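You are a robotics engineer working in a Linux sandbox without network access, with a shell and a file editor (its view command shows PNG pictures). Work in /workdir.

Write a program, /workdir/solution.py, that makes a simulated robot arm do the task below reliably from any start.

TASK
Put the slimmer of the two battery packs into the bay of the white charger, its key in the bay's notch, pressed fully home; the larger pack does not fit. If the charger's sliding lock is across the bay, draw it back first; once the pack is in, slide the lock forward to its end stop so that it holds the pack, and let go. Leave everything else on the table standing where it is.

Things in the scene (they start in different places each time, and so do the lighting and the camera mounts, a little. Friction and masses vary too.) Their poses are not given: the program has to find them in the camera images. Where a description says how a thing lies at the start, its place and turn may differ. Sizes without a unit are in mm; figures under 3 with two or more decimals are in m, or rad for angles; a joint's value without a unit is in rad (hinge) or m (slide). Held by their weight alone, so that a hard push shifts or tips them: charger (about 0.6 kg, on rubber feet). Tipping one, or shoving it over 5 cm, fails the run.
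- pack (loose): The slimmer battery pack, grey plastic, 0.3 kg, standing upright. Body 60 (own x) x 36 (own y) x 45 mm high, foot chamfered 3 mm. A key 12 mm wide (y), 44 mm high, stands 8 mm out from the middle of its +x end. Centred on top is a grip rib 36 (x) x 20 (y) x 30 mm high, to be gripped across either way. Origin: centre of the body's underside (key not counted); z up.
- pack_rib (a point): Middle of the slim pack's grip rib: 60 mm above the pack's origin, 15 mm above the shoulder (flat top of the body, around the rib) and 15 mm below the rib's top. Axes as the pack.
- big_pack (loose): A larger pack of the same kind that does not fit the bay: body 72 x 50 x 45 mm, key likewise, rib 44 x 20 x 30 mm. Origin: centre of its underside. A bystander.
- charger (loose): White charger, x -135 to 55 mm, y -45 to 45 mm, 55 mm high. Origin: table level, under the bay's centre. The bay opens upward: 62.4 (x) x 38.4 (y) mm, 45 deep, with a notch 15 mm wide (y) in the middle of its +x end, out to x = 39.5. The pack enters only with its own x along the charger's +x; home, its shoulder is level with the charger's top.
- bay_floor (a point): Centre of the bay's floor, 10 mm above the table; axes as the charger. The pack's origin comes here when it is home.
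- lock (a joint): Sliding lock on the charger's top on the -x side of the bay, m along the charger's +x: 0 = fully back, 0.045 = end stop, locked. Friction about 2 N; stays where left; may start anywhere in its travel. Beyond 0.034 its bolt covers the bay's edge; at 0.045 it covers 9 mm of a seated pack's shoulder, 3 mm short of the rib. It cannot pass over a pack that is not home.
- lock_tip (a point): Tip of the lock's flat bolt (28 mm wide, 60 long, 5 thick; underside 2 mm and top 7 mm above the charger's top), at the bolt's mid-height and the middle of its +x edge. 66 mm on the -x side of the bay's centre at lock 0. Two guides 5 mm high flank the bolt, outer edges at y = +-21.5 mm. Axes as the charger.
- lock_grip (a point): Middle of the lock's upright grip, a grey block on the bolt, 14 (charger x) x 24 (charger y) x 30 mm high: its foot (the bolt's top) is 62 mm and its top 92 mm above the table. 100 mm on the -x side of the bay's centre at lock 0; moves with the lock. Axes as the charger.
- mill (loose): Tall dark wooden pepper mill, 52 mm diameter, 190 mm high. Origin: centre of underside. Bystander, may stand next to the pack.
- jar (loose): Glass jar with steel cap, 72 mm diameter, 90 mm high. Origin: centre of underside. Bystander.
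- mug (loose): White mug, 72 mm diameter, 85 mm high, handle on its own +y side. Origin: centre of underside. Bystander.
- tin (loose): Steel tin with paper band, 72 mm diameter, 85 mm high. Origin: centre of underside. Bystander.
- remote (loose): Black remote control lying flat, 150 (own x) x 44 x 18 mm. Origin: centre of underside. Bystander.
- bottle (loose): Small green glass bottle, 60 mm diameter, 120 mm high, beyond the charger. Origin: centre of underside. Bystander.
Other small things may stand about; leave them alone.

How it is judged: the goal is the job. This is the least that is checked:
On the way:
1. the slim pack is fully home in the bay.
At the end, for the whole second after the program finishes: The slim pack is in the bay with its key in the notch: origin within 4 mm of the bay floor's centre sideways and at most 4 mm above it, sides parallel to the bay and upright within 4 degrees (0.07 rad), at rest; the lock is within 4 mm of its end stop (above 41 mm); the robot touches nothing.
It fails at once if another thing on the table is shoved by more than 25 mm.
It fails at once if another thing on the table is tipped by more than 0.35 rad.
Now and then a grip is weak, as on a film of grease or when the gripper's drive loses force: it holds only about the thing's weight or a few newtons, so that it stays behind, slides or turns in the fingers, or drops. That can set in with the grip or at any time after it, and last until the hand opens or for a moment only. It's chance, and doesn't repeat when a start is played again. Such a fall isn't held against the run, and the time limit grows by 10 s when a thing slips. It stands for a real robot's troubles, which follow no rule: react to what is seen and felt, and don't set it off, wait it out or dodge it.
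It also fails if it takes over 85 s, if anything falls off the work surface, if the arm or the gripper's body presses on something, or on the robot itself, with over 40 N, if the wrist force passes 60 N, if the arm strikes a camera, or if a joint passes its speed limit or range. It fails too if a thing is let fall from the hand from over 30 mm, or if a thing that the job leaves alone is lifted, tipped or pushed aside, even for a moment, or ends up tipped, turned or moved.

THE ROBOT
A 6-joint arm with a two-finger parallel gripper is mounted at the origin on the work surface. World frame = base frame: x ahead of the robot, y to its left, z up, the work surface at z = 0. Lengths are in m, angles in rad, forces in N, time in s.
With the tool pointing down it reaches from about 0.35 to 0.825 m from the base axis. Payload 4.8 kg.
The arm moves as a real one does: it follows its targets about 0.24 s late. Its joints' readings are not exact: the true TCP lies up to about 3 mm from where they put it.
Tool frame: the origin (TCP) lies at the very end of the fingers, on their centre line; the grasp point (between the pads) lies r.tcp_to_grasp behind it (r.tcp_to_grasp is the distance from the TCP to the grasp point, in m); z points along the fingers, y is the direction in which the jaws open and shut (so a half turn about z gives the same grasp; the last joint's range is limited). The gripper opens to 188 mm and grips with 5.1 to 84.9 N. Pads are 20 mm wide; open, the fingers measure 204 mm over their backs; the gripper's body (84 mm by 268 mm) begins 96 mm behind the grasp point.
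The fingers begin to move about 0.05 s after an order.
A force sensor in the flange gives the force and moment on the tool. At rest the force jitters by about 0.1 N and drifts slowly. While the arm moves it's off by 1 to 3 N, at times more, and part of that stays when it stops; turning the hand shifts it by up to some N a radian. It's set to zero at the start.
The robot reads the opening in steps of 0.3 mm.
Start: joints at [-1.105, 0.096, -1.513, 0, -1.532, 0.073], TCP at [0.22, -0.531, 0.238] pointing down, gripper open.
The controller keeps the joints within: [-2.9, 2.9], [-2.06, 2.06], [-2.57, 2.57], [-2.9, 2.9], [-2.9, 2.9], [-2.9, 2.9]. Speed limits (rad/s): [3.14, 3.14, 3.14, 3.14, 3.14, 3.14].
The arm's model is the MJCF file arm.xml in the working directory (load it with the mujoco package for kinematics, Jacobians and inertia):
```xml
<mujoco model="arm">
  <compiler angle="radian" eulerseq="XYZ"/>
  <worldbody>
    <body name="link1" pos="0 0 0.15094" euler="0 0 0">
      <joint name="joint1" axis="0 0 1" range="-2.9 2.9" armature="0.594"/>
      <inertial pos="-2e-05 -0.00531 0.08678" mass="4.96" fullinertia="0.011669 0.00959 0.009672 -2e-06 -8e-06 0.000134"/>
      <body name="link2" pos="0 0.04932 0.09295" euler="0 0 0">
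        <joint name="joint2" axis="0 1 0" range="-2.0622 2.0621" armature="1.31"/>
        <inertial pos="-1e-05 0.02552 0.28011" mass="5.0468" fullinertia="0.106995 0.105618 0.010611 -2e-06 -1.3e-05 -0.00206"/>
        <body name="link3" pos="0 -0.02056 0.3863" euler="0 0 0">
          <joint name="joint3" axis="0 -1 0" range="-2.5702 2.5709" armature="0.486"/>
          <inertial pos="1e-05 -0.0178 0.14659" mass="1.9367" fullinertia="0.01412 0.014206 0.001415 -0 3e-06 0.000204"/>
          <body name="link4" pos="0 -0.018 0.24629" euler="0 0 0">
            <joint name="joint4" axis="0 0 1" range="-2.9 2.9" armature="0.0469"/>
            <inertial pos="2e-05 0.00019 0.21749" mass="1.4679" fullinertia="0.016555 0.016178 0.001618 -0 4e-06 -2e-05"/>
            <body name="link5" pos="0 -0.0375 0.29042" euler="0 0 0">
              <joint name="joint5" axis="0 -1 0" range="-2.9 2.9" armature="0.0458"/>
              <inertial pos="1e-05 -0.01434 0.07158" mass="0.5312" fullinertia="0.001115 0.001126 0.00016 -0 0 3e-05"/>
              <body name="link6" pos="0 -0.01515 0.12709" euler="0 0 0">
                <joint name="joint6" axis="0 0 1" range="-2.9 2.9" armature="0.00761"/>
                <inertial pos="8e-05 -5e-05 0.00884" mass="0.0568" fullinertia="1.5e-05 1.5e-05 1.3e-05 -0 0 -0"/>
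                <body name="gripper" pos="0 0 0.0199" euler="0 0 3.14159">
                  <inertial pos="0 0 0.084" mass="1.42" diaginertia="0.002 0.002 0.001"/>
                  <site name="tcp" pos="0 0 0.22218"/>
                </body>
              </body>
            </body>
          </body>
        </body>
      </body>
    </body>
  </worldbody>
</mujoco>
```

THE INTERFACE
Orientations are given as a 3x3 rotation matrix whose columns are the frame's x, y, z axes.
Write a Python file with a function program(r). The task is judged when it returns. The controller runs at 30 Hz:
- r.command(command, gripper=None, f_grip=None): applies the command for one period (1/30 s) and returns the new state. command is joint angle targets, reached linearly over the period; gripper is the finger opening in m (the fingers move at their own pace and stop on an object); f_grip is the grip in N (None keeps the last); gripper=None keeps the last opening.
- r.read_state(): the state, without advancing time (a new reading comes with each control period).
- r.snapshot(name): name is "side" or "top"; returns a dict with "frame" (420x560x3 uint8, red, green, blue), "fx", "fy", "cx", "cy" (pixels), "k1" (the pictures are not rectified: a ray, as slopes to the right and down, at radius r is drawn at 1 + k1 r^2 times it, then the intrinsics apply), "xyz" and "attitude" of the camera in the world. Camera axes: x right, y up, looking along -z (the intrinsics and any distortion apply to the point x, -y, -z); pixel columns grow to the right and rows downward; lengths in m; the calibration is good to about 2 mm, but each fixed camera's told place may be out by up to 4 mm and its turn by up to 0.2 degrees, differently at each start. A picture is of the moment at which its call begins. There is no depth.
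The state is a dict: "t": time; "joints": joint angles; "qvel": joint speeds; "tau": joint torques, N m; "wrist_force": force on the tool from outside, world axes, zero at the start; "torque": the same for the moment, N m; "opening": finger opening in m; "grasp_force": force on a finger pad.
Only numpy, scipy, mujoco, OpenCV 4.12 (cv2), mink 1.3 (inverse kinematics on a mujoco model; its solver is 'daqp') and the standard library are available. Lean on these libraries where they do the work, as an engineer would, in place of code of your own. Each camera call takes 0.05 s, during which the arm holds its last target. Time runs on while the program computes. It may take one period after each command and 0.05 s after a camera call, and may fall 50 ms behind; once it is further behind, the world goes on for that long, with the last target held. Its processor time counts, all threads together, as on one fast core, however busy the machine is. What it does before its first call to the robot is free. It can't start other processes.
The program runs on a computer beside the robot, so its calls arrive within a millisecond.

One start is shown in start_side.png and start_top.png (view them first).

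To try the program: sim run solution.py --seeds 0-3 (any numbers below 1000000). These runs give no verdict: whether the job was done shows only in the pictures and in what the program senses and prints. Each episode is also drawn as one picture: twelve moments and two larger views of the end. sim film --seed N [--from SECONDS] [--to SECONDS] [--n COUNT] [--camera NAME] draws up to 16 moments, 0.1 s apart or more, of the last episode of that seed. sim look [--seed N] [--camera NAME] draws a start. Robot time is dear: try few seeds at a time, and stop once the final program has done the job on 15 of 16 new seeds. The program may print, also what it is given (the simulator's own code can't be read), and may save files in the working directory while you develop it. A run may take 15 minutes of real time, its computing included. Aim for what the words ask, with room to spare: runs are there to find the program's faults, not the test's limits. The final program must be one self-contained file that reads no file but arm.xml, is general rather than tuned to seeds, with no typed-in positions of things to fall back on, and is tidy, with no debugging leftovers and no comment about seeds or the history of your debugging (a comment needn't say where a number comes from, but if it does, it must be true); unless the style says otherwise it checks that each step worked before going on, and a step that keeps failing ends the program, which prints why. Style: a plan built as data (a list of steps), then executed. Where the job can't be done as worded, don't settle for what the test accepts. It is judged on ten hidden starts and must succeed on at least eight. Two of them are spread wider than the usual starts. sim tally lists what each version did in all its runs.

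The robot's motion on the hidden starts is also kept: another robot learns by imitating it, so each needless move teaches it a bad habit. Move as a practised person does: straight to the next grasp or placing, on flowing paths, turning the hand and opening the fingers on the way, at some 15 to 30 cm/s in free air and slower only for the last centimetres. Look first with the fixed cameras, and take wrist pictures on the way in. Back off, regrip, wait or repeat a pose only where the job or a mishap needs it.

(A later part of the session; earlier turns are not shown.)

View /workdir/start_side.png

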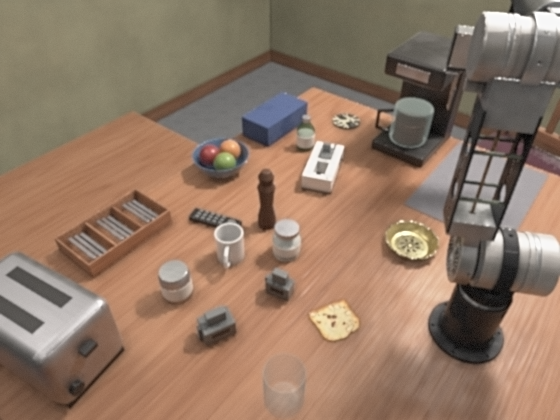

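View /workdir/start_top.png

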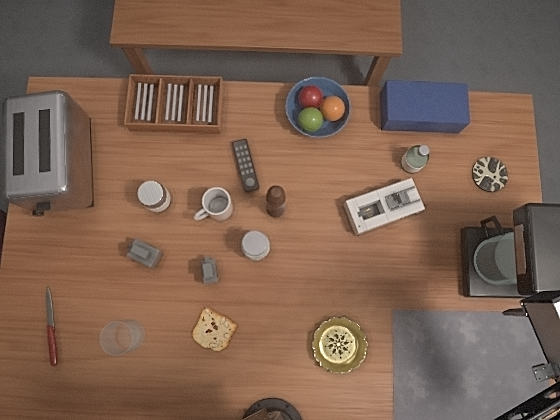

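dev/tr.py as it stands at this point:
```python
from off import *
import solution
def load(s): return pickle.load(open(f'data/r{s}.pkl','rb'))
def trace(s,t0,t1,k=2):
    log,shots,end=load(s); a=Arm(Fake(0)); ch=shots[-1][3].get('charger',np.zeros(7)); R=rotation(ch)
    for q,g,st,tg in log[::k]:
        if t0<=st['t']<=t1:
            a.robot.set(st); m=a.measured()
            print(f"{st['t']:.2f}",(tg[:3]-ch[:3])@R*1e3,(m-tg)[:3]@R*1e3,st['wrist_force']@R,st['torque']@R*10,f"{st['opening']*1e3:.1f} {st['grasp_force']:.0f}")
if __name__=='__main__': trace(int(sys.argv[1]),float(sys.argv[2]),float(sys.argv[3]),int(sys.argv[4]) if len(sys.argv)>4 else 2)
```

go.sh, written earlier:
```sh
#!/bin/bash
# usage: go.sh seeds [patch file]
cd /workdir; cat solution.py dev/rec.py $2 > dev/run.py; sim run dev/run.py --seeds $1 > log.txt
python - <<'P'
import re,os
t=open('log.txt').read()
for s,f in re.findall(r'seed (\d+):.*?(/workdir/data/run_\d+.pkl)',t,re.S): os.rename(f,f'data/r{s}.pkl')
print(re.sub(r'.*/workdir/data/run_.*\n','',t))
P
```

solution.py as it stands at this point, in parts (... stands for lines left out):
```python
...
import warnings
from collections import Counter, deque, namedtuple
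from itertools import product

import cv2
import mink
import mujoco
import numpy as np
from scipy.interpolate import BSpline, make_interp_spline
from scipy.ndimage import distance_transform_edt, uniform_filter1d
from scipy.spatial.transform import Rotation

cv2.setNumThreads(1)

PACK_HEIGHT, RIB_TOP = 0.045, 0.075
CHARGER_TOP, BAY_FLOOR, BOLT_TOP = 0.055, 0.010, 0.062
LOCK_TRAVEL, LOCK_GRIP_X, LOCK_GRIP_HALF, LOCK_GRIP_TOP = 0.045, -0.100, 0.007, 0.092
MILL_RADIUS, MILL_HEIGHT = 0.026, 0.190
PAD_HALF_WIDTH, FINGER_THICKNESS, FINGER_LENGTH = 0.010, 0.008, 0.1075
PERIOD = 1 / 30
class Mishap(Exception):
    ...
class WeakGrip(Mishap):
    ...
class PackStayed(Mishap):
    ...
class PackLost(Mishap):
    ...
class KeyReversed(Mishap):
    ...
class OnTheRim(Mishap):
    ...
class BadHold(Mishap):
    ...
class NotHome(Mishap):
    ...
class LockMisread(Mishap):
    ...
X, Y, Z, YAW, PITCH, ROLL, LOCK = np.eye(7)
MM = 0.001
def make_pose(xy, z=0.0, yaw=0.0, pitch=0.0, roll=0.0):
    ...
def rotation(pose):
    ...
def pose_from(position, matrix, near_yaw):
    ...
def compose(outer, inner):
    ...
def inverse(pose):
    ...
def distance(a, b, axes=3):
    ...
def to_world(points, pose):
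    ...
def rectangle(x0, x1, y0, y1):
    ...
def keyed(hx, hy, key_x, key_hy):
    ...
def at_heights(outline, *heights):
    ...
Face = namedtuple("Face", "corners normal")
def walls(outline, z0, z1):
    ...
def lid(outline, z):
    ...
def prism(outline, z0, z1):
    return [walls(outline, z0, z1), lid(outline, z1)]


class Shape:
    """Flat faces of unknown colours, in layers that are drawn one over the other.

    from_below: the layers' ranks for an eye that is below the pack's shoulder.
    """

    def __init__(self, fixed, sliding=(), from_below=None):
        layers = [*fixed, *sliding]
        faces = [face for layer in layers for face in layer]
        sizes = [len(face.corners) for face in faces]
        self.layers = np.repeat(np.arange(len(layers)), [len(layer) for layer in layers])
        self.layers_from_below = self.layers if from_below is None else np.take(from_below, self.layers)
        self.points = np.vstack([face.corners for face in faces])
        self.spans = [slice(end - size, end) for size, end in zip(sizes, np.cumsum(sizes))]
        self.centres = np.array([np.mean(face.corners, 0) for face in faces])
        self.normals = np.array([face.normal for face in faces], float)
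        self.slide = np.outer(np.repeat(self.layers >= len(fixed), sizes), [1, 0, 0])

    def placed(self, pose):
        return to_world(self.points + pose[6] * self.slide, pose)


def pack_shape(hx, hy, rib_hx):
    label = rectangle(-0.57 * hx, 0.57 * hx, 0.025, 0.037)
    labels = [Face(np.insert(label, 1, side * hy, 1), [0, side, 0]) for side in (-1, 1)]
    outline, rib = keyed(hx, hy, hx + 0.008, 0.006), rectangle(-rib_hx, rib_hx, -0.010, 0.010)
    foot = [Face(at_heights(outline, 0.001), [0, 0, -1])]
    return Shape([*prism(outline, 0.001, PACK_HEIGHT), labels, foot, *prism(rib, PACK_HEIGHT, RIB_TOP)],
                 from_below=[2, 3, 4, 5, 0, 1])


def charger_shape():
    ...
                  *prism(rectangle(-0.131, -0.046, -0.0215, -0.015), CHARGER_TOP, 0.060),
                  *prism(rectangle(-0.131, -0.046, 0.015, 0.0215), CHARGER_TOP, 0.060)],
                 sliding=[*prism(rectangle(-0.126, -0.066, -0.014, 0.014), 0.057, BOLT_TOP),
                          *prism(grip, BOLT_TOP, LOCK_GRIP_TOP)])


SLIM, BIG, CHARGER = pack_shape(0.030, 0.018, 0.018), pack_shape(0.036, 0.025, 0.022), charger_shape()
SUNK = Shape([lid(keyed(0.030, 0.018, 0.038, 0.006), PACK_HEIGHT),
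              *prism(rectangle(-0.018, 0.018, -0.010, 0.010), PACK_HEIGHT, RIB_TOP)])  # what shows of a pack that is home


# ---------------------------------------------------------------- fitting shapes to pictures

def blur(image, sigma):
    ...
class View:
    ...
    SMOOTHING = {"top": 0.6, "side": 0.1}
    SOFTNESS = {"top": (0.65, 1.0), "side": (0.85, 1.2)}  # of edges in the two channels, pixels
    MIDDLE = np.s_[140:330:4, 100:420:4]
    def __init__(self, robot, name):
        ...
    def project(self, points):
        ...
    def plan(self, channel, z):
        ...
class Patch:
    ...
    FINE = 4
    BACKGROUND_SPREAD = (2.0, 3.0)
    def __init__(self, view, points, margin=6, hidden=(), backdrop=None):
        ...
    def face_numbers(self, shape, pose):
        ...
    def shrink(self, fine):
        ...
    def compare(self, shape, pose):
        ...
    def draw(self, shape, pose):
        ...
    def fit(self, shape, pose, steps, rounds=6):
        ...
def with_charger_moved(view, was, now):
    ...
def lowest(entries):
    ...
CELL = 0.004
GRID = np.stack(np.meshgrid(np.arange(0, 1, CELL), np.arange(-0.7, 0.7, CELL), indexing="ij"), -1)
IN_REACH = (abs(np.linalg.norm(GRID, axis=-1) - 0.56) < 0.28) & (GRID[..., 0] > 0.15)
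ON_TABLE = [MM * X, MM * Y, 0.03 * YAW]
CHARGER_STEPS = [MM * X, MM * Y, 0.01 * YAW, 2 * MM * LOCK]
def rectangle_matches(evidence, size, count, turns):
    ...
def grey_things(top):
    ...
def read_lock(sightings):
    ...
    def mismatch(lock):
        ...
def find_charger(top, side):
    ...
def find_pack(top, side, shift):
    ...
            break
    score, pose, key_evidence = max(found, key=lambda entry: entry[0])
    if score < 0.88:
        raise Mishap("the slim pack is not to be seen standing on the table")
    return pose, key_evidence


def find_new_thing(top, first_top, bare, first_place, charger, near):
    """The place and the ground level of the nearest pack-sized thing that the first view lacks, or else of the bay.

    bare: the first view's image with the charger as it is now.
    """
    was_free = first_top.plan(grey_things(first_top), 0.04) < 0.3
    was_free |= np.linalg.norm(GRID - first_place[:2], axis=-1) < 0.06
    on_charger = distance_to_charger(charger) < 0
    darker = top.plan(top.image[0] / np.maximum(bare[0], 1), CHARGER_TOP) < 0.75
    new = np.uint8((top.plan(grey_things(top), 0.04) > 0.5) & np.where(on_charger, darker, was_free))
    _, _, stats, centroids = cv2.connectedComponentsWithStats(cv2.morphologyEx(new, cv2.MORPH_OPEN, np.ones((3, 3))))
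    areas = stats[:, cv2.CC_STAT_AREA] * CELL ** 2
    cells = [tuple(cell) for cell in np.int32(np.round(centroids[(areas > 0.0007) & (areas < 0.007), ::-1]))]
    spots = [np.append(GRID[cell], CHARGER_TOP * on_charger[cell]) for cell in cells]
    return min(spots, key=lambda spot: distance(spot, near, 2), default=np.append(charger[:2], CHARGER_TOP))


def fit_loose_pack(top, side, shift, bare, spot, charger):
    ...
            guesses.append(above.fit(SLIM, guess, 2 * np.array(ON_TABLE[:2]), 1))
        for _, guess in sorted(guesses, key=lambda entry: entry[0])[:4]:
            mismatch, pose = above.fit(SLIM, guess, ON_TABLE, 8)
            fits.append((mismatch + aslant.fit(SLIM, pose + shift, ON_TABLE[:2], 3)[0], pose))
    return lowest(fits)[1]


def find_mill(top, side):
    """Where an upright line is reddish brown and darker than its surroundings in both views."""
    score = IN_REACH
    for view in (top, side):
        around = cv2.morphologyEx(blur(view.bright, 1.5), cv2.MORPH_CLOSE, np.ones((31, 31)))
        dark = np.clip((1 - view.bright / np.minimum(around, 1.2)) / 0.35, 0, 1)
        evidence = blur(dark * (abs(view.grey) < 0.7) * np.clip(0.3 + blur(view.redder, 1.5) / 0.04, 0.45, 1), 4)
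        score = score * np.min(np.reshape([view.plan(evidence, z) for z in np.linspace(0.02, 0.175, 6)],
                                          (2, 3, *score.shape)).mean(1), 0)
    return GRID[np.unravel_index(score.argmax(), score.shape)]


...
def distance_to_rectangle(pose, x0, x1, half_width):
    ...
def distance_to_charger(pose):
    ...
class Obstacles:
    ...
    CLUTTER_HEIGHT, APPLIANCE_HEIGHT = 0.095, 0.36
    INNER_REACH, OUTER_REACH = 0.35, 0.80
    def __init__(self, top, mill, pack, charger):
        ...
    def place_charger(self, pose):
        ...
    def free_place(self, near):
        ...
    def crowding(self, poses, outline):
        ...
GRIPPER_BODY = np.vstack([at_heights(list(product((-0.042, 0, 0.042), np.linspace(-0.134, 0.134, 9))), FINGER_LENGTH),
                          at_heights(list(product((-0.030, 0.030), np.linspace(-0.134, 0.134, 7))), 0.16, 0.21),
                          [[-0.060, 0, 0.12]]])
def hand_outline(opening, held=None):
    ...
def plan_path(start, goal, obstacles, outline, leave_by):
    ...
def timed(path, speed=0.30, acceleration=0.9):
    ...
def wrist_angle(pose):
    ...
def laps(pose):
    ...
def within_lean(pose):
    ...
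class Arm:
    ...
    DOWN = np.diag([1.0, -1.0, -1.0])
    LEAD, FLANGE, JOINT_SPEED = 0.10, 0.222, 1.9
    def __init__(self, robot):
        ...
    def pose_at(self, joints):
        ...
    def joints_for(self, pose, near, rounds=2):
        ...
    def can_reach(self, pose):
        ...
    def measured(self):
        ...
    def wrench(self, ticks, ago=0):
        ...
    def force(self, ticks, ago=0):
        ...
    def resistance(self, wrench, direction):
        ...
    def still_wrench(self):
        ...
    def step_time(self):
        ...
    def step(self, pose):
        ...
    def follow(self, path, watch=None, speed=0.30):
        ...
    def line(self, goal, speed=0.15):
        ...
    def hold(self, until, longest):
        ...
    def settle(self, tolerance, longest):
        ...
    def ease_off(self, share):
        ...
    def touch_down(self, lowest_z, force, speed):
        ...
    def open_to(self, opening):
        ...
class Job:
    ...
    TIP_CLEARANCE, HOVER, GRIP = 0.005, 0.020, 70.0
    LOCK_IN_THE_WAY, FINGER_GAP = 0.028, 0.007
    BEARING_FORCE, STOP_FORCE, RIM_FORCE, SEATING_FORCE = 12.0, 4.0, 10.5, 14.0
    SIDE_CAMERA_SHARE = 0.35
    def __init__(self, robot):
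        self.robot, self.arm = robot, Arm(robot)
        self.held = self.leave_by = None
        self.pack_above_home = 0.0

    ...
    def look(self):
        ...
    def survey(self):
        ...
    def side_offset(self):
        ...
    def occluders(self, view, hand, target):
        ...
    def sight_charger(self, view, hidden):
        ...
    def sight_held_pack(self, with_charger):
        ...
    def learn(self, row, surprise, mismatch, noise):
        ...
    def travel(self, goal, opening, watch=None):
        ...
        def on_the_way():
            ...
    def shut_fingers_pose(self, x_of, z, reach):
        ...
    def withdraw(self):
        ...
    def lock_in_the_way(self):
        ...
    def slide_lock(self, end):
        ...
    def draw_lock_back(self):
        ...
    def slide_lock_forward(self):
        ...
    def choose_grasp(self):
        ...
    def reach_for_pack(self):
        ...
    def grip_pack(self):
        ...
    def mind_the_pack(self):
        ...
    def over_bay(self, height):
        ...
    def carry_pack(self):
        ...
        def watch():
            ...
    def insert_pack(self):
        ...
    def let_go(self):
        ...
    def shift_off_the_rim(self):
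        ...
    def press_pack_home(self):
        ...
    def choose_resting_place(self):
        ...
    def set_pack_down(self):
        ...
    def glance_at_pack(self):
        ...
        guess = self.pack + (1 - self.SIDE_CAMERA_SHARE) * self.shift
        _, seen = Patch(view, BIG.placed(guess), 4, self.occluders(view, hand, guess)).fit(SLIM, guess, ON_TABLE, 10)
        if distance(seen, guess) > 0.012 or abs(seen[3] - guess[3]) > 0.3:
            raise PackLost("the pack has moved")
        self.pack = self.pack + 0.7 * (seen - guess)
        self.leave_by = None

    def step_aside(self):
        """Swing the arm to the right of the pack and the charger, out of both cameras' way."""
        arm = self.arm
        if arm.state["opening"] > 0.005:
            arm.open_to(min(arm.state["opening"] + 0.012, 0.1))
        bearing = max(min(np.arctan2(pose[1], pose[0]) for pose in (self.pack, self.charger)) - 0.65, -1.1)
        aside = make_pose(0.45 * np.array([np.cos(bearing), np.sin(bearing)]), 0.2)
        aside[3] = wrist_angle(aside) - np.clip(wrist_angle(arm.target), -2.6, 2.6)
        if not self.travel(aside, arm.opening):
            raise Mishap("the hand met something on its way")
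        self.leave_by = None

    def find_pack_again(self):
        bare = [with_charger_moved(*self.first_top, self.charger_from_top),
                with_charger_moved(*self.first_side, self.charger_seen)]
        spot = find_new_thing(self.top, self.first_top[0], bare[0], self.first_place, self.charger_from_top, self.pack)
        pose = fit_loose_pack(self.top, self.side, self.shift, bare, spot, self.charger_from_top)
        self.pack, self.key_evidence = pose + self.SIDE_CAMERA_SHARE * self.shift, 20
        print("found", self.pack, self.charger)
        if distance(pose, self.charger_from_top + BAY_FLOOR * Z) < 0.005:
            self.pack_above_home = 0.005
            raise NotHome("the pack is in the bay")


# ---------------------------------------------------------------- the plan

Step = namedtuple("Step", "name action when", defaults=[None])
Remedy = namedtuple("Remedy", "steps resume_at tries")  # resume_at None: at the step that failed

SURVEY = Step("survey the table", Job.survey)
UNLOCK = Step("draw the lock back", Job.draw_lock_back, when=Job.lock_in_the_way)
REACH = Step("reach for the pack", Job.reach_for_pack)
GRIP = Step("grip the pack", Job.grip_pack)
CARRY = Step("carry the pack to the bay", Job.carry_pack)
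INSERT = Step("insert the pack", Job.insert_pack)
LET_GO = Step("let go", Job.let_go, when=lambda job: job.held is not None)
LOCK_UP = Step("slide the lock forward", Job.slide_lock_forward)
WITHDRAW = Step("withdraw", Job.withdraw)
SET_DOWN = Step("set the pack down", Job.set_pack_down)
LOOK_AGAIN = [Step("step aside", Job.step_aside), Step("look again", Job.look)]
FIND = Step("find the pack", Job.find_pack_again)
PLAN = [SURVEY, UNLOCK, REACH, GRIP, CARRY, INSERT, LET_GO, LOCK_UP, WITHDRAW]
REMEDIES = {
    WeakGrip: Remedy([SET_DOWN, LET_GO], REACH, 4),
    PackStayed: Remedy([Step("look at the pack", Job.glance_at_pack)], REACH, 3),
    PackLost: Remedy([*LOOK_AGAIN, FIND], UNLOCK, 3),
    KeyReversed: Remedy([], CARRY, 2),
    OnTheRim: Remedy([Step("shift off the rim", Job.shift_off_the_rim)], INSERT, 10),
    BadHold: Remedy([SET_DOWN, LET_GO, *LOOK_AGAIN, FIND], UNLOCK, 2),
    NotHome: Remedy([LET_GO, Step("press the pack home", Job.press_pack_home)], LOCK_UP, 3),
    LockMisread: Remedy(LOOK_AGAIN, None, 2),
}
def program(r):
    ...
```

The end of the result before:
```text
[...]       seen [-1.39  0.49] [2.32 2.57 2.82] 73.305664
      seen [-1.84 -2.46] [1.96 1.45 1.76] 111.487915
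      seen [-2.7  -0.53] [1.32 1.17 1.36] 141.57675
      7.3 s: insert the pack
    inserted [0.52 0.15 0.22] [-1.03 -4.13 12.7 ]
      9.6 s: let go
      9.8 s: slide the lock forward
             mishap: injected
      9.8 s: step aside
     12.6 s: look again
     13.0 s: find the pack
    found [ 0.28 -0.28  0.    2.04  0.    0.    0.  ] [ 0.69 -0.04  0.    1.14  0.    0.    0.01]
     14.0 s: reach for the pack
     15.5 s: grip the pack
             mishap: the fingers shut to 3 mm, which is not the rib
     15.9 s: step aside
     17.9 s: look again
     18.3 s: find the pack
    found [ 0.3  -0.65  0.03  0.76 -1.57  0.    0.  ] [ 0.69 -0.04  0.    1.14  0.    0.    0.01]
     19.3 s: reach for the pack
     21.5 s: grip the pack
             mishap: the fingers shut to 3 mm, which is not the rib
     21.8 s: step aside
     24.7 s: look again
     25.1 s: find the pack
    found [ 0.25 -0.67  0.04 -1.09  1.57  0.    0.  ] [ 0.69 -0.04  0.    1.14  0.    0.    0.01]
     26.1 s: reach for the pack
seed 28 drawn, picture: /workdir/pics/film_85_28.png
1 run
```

```bash
cd /workdir && export OMP_NUM_THREADS=1 && cat > dev/lk2.py <<'E'
from tr import *
rows=[];big=[]
for s in sys.argv[1:]:
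    log,shots,end=load(s); ch=shots[2][3]['charger_seen']; row=[]
    tops=[i for i,x in enumerate(shots) if x[0]=='top']
    for i in tops[:3]:
        for n,st,d,v in shots[i:i+2]:
            w=View(Fake(shot=d),n); c=w.project(to_world(np.array([-.03,0,.07]),ch)).astype(int)
            row.append(cv2.resize(d['frame'][c[1]-45:c[1]+45,c[0]-45:c[0]+45,::-1],(300,300),interpolation=cv2.INTER_CUBIC))
    rows.append(np.hstack(row+[row[0]*0]*(6-len(row)))); big.append(cv2.resize(shots[tops[1]][2]['frame'][...,::-1],(600,450)))
cv2.imwrite('pics/z.png',np.vstack(rows+[np.hstack(big+[big[0]*0]*(3-len(big)))]))
E
python dev/lk2.py 26 27 28
```

View /workdir/pics/z.png

```text
Traceback (most recent call last):
  File "/workdir/dev/lk2.py", line 4, in <module>
    log,shots,end=load(s); ch=shots[2][3]['charger_seen']; row=[]
                  ~~~~^^^
  File "/workdir/dev/tr.py", line 3, in load
    def load(s): return pickle.load(open(f'data/r{s}.pkl','rb'))
                                    ~~~~^^^^^^^^^^^^^^^^^^^^^^^
FileNotFoundError: [Errno 2] No such file or directory: 'data/r27.pkl'
```

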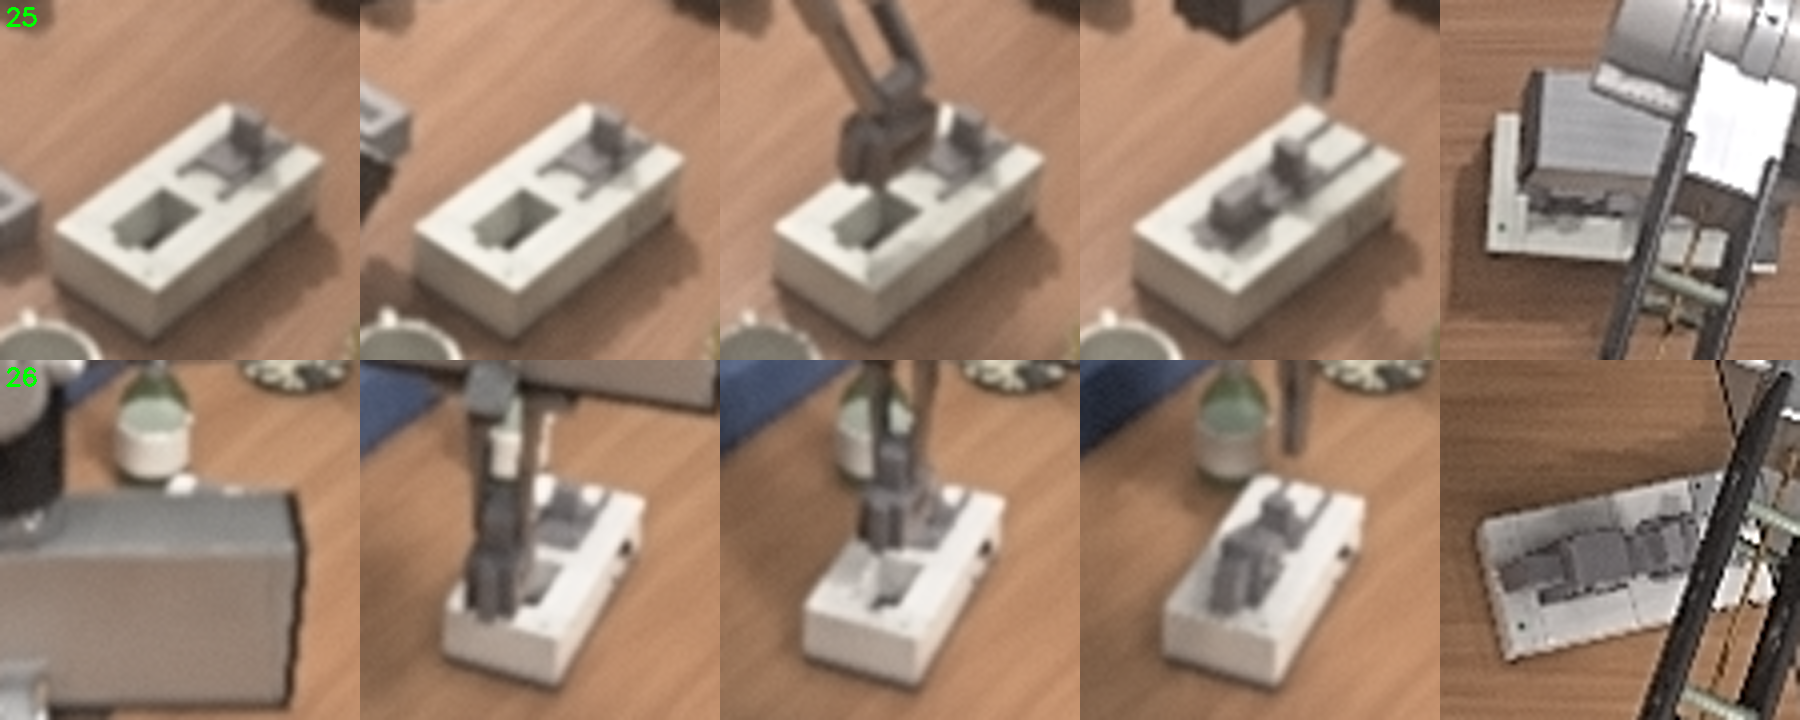

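```bash
cd /workdir && export OMP_NUM_THREADS=1 && mv data/r26.pkl data/r27.pkl; cat > /tmp/stop.py <<'E'
def _f(self): raise Mishap('stop here')
REMEDIES[PackLost]=Remedy([*LOOK_AGAIN,Step('stop',_f)],UNLOCK,3)
E
cat dev/p_drop.py /tmp/stop.py > dev/p_a.py; cat dev/p_home2.py /tmp/stop.py > dev/p_b.py; dev/go.sh 26 dev/p_a.py | tail -4;  dev/go.sh 28 dev/p_b.py | tail -4; python dev/lk2.py 26 27 28
```

View /workdir/pics/z.png

```text
    end 10.0
seed 26 drawn, picture: /workdir/pics/film_86_26.png
1 run

    end 15.6
seed 28 drawn, picture: /workdir/pics/film_87_28.png
1 run
```

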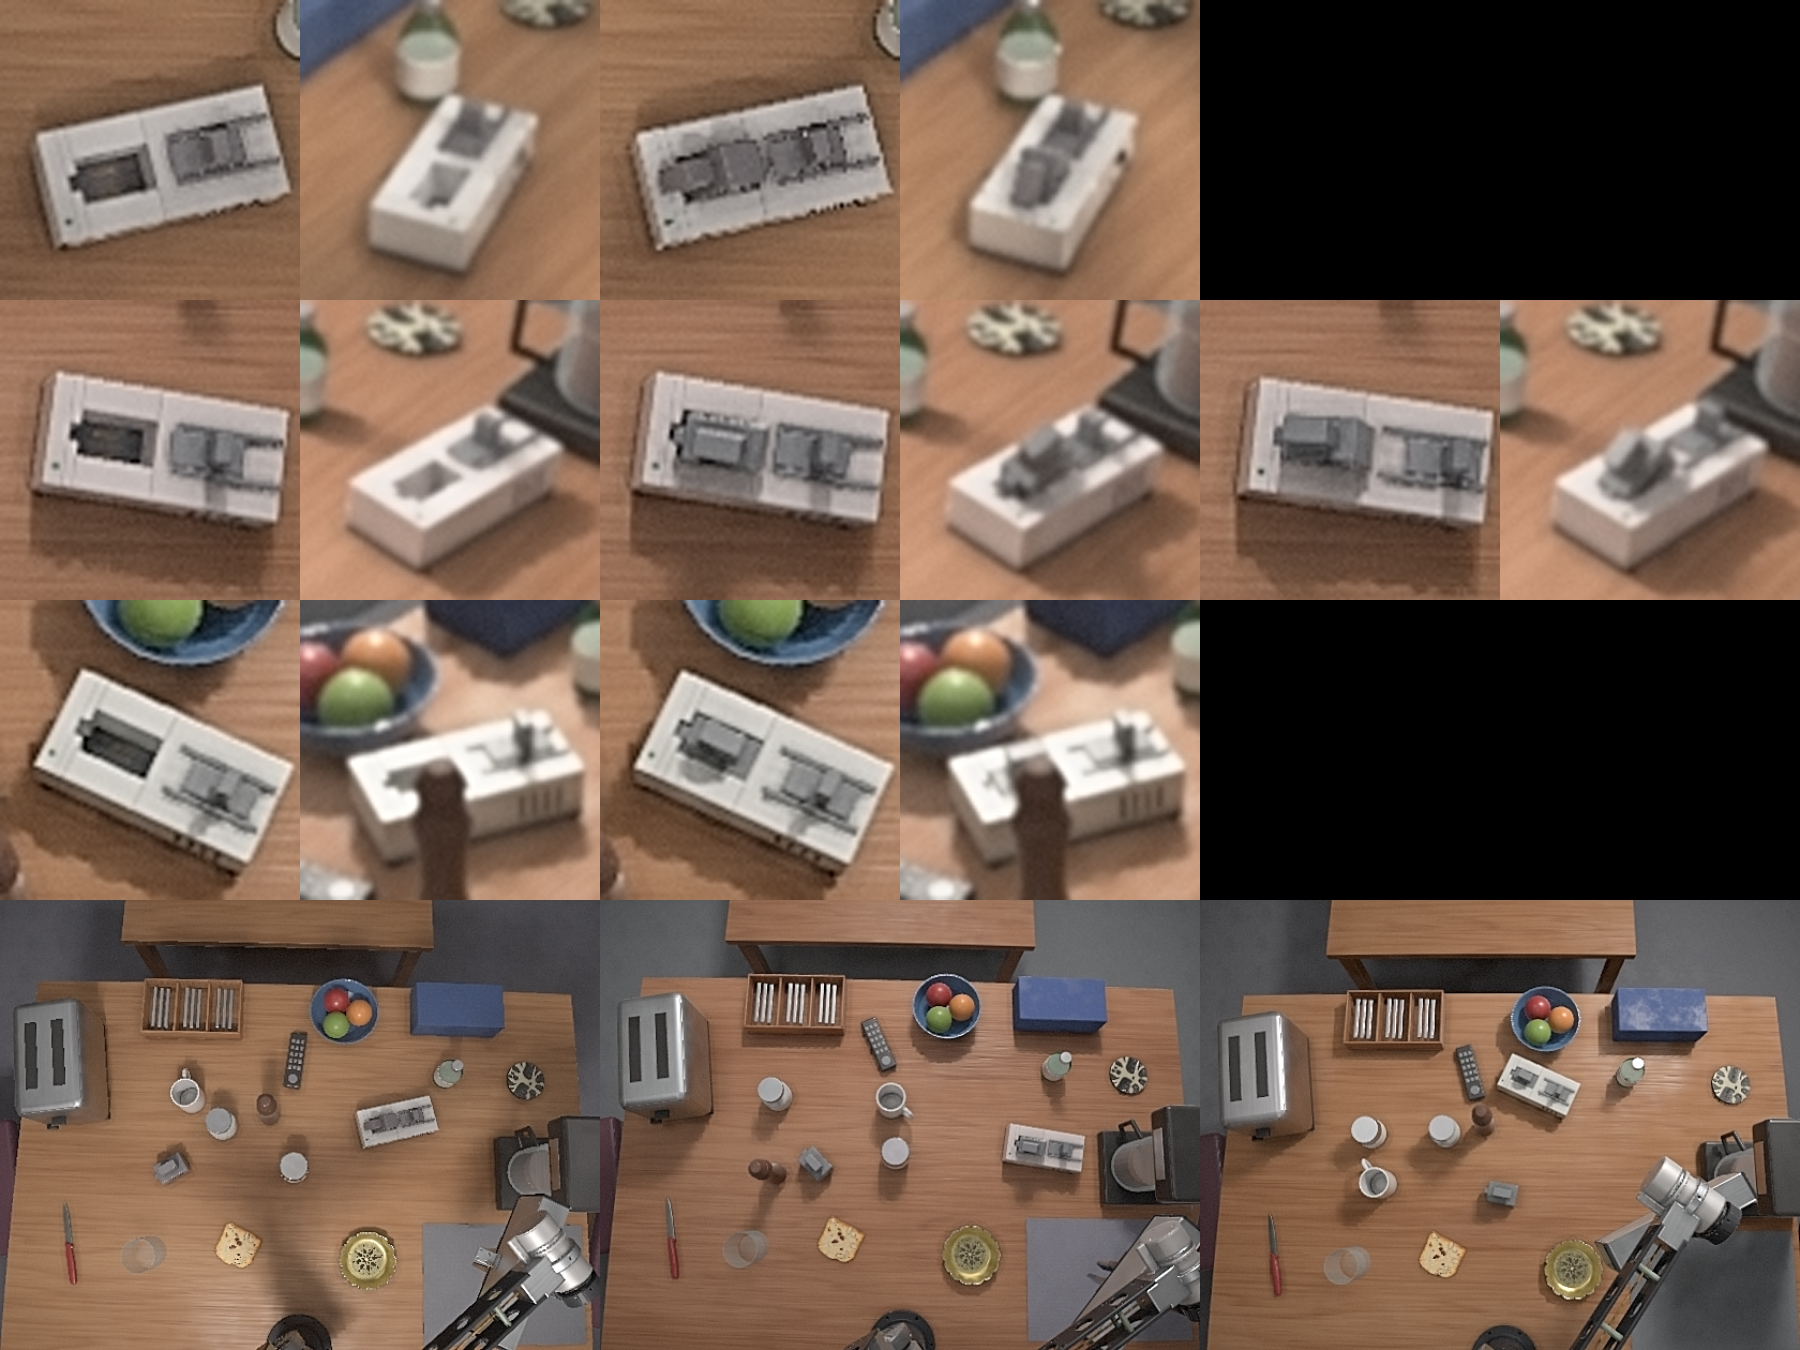

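```bash
cd /workdir && export OMP_NUM_THREADS=1 && python - <<'E'
s=open('solution.py').read()
def rep(a,b,n=1):
    global s
    assert s.count(a)==n,(s.count(a),a); s=s.replace(a,b)
def between(a,b,new):
    global s
    i=s.index(a); j=s.index(b,i); s=s[:i]+new+s[j:]
between("SUNK = Shape(","\n\n# ------","SUNK = pack_shape(0.030, 0.018, 0.018, hidden_below=CHARGER_TOP)\n")
rep("def pack_shape(hx, hy, rib_hx):","def pack_shape(hx, hy, rib_hx, hidden_below=-np.inf):")
rep("from_below=[2, 3, 4, 5, 0, 1])","from_below=[2, 3, 4, 5, 0, 1], hidden_below=hidden_below)")
rep("sliding=(), from_below=None):\n        layers = [*fixed, *sliding]","sliding=(), from_below=None, hidden_below=-np.inf):\n        layers, self.hidden_below = [*fixed, *sliding], hidden_below")
rep('''below the pack's shoulder.
''','''below the pack's shoulder.
    hidden_below: the height in the world under which nothing of the shape shows.
''')
rep("        return to_world(self.points + pose[6] * self.slide, pose)","        return np.maximum(to_world(self.points + pose[6] * self.slide, pose), [-np.inf, -np.inf, self.hidden_below])")
rep("from scipy.spatial","from scipy.optimize import minimize\nfrom scipy.spatial")
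between("def find_new_thing(","def find_mill",'''def find_newcomer(top, first_top, bare, first_place, charger, near):
    """The place and ground level of a pack-sized thing, on the table or the charger, that the first view lacks.

    bare: the first view's image with the charger as it is now.
    """
    was_free = first_top.plan(grey_things(first_top), 0.04) < 0.3
    was_free |= np.linalg.norm(GRID - first_place[:2], axis=-1) < 0.06
    to_charger, close = distance_to_charger(charger), IN_REACH & (np.linalg.norm(GRID - near[:2], axis=-1) < 0.2)
    on_table = (top.plan(grey_things(top), 0.04) > 0.5) & was_free & (to_charger > 0.008) & (GRID[..., 0] > 0.28)
    on_charger = (abs(top.plan(blur(top.image[0] - bare[0], 1), CHARGER_TOP)) > 1.5) & (to_charger < -0.008)
    for new, ground in ((on_table, 0), (on_charger, CHARGER_TOP)):
        count, labels = cv2.connectedComponents(cv2.morphologyEx(np.uint8(new & close), cv2.MORPH_OPEN, np.ones((2, 2))))
        blobs = [blob for k in range(1, count) if 0.0007 < len(blob := GRID[labels == k]) * CELL ** 2 < 0.007]
        if blobs:
            return np.append(min((blob.mean(0) for blob in blobs), key=lambda spot: distance(spot, near, 2)), ground)
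    if distance(near, charger, 2) > 0.1:
        raise Mishap("the fallen pack is not to be seen")
    return np.append(charger[:2], CHARGER_TOP)


def fit_resting_pack(above, aslant, shift, spot):
    """The (mismatch, pose) of a pack that stands or lies at the spot."""
    fits, quarter = [], np.pi / 2
    for pitch, roll in ((0, 0), (0, quarter), (0, -quarter), (-quarter, 0), (quarter, 0)):
        guesses = []
        for yaw in np.arange(-12, 12) * np.pi / 12:
            posture = make_pose((0, 0), 0, yaw, pitch, roll)
            middle, underside = to_world(0.03 * Z[:3], posture), min(SLIM.placed(posture)[:, 2].min(), 0)
            guess = posture + make_pose(spot[:2] - middle[:2], spot[2] - underside)
            guesses.append(above.fit(SLIM, guess, 2 * np.array(ON_TABLE[:2]), 1))
        for _, guess in sorted(guesses, key=lambda entry: entry[0])[:4]:
            mismatch, pose = above.fit(SLIM, guess, ON_TABLE, 8)
            fits.append((mismatch + aslant.fit(SLIM, pose + shift, ON_TABLE[:2], 3)[0], pose))
    return lowest(fits)


def fit_sunk_pack(above, aslant, shift, charger):
    """The (mismatch, pose) of a pack that is home, or is stuck in the bay at some height and pitch."""
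    def pose_of(x):
        along, height, pitch = x * [0.01, 0.01, 0.2]
        return compose(charger, compose(make_pose((along, 0), CHARGER_TOP + height, 0, pitch), -PACK_HEIGHT * Z))

    def mismatch(x):
        pose = pose_of(x)
        return above.compare(SUNK, pose) + aslant.compare(SUNK, pose + shift)
    guesses = [np.array([along + 0.35 * pitch, height, pitch])
               for along, height, pitch in product((-0.7, 0, 0.7), range(5), range(-6, 7))]
    fits = [minimize(mismatch, x, method="Nelder-Mead", options={"initial_simplex": x + np.eye(4, 3) / 2, "maxfev": 50})
            for x in sorted(guesses, key=mismatch)[:3]]
    return lowest((fit.fun, pose_of(fit.x)) for fit in fits)


''')
between("    def step_aside(self):","\n# ---------------------------------------------------------------- the plan",'''    def step_aside(self):
        """Swing the arm back to the side where it started, out of both cameras' way."""
        arm = self.arm
        if arm.state["opening"] > 0.005:
            arm.open_to(min(arm.state["opening"] + 0.012, 0.1))
        aside = make_pose(0.42 * self.start[:2] / np.linalg.norm(self.start[:2]), 0.2)
        aside[3] = wrist_angle(aside) - np.clip(wrist_angle(arm.target), -2.6, 2.6)
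        if not self.travel(aside, arm.opening):
            raise Mishap("the hand met something on its way")
        self.leave_by = None

    def find_pack_again(self):
        charger = self.charger_from_top
        bare = [with_charger_moved(*self.first_top, charger), with_charger_moved(*self.first_side, self.charger_seen)]
        spot = find_newcomer(self.top, self.first_top[0], bare[0], self.first_place, charger, self.pack)
        room = at_heights(spot[:2] + rectangle(-1, 1, -1, 1) * 0.05, spot[2], spot[2] + 0.07)
        above = Patch(self.top, room, 2, backdrop=bare[0] if spot[2] else None)
        aslant = Patch(self.side, room + self.shift[:3], 2, backdrop=bare[1] if spot[2] else None)
        fits = [fit_resting_pack(above, aslant, self.shift, spot)]
        if distance(spot, charger, 2) < 0.04:
            fits.append(fit_sunk_pack(above, aslant, self.shift, charger))
        self.pack, self.key_evidence = lowest(fits)[1] + self.SIDE_CAMERA_SHARE * self.shift, 20
        print("found", spot, fits, self.charger)
        if self.pack[2] < CHARGER_TOP - 0.010 and distance(self.pack, self.charger, 2) < 0.010 and abs(self.pack[4]) < 0.25:
            self.pack_above_home = max(self.pack[2] - BAY_FLOOR, 0)
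            raise NotHome("the pack is in the bay")

''')
rep("        self.pack_above_home = 0.0\n","        self.start, self.pack_above_home = self.arm.target, 0.0\n")
open('solution.py','w').write(s)
E
cat > dev/t10.py <<'E'
from tr import *
np.set_printoptions(precision=3)
class R(Fake):
    def snapshot(s,n): return s.pair[n]
rows=[]
for sd in sys.argv[1:]:
    log,shots,end=load(sd); tops=[i for i,x in enumerate(shots) if x[0]=='top']
    r=R(0); r.pair={'top':shots[0][2],'side':shots[1][2]}; j=Job(r); j.survey()
    for i in tops[1:3]:
        r.pair={'top':shots[i][2],'side':shots[i+1][2]}; j.pack=shots[i][3]['pack'].copy(); t=time.time(); j.look()
        try: j.find_pack_again()
        except Mishap as e: print(e)
        print(sd,round(time.time()-t,1),compose(inverse(j.charger),j.pack))
        row=[]
        for v,sh in ((j.top,-.35),(j.side,.65)):
            p=j.pack+sh*j.shift; c=v.project(p[:3]).astype(int)-[35,45]; im=cv2.resize(v.shot['frame'][c[1]:c[1]+70,c[0]:c[0]+70,::-1],None,fx=4,fy=4,interpolation=cv2.INTER_CUBIC)
            row.append(im.copy()); S=SUNK if distance_to_charger(j.charger)[int(p[0]/CELL),int((p[1]+.7)/CELL)]<0 else SLIM
            px=(v.project(S.placed(p))-c+.5)*4
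            for sp in S.spans: cv2.polylines(im,[np.int32(px[sp])],True,(0,255,0))
            row.append(im)
        rows.append(np.hstack(row))
if len(rows)%2: rows.append(rows[0]*0)
cv2.imwrite('pics/z.png',np.vstack([np.hstack(rows[k:k+2]) for k in range(0,len(rows),2)]))
E
python dev/t10.py 26 27 28 24 25 16
```

View /workdir/pics/z.png

```text
found [ 0.562 -0.192  0.055] [(np.float32(538.94214), array([ 0.551, -0.193,  0.055,  1.946,  0.   ,  0.   ,  0.   ])), (np.float64(319.8719177246094), array([ 0.557, -0.222,  0.04 ,  1.81 ,  1.123,  0.   ,  0.   ]))] [ 0.553 -0.197  0.     1.81   0.     0.     0.033]
26 2.2 [-0.027  0.     0.04   0.     1.123  0.     0.   ]
found [ 0.485 -0.308  0.055] [(np.float32(700.41833), array([ 0.49 , -0.276,  0.085,  1.461, -1.571,  0.   ,  0.   ])), (np.float64(648.5164184570312), array([ 0.492, -0.325,  0.013,  1.425,  0.281,  0.   ,  0.   ]))] [ 0.491 -0.311  0.     1.425  0.     0.     0.031]
27 2.3 [-0.013 -0.     0.013  0.     0.281  0.     0.   ]
found [ 0.486 -0.321  0.055] [(np.float32(884.92334), array([ 0.487, -0.314,  0.055,  1.451,  0.   ,  0.   ,  0.   ])), (np.float64(674.3978271484375), array([ 0.489, -0.333,  0.038,  1.443,  0.621,  0.   ,  0.   ]))] [ 0.488 -0.314  0.     1.443  0.     0.     0.   ]
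27 2.4 [-0.017  0.     0.038  0.     0.621 -0.     0.   ]
found [ 0.695 -0.039  0.055] [(np.float32(1162.5271), array([ 0.723, -0.055,  0.073, -1.993,  0.   ,  1.571,  0.   ])), (np.float64(588.5977783203125), array([ 0.688, -0.047,  0.004,  1.141,  0.101,  0.   ,  0.   ]))] [ 0.691 -0.043  0.     1.141  0.     0.     0.005]
the pack is in the bay
28 2.3 [-0.006  0.     0.004  0.     0.101  0.     0.   ]
found [ 0.46  -0.098  0.   ] [(np.float32(719.3998), array([ 0.467, -0.071,  0.018,  2.938,  0.   , -1.571,  0.   ]))] [ 0.484 -0.249  0.     1.608  0.     0.     0.   ]
24 1.3 [ 0.174  0.009  0.018  1.33   0.    -1.571  0.   ]
found [ 0.568 -0.136  0.   ] [(np.float32(546.6194), array([ 0.593, -0.161,  0.018,  1.016,  0.   , -1.571,  0.   ]))] [ 0.431 -0.134  0.     1.471  0.     0.     0.001]
25 1.3 [-0.01  -0.165  0.018 -0.455  0.    -1.571  0.   ]
found [ 0.553 -0.092  0.   ] [(np.float32(487.39624), array([ 0.545, -0.13 ,  0.018, -0.167,  0.   , -1.571,  0.   ]))] [ 0.431 -0.134  0.     1.471  0.     0.     0.001]
25 1.3 [ 0.015 -0.114  0.018 -1.638  0.    -1.571  0.   ]
```

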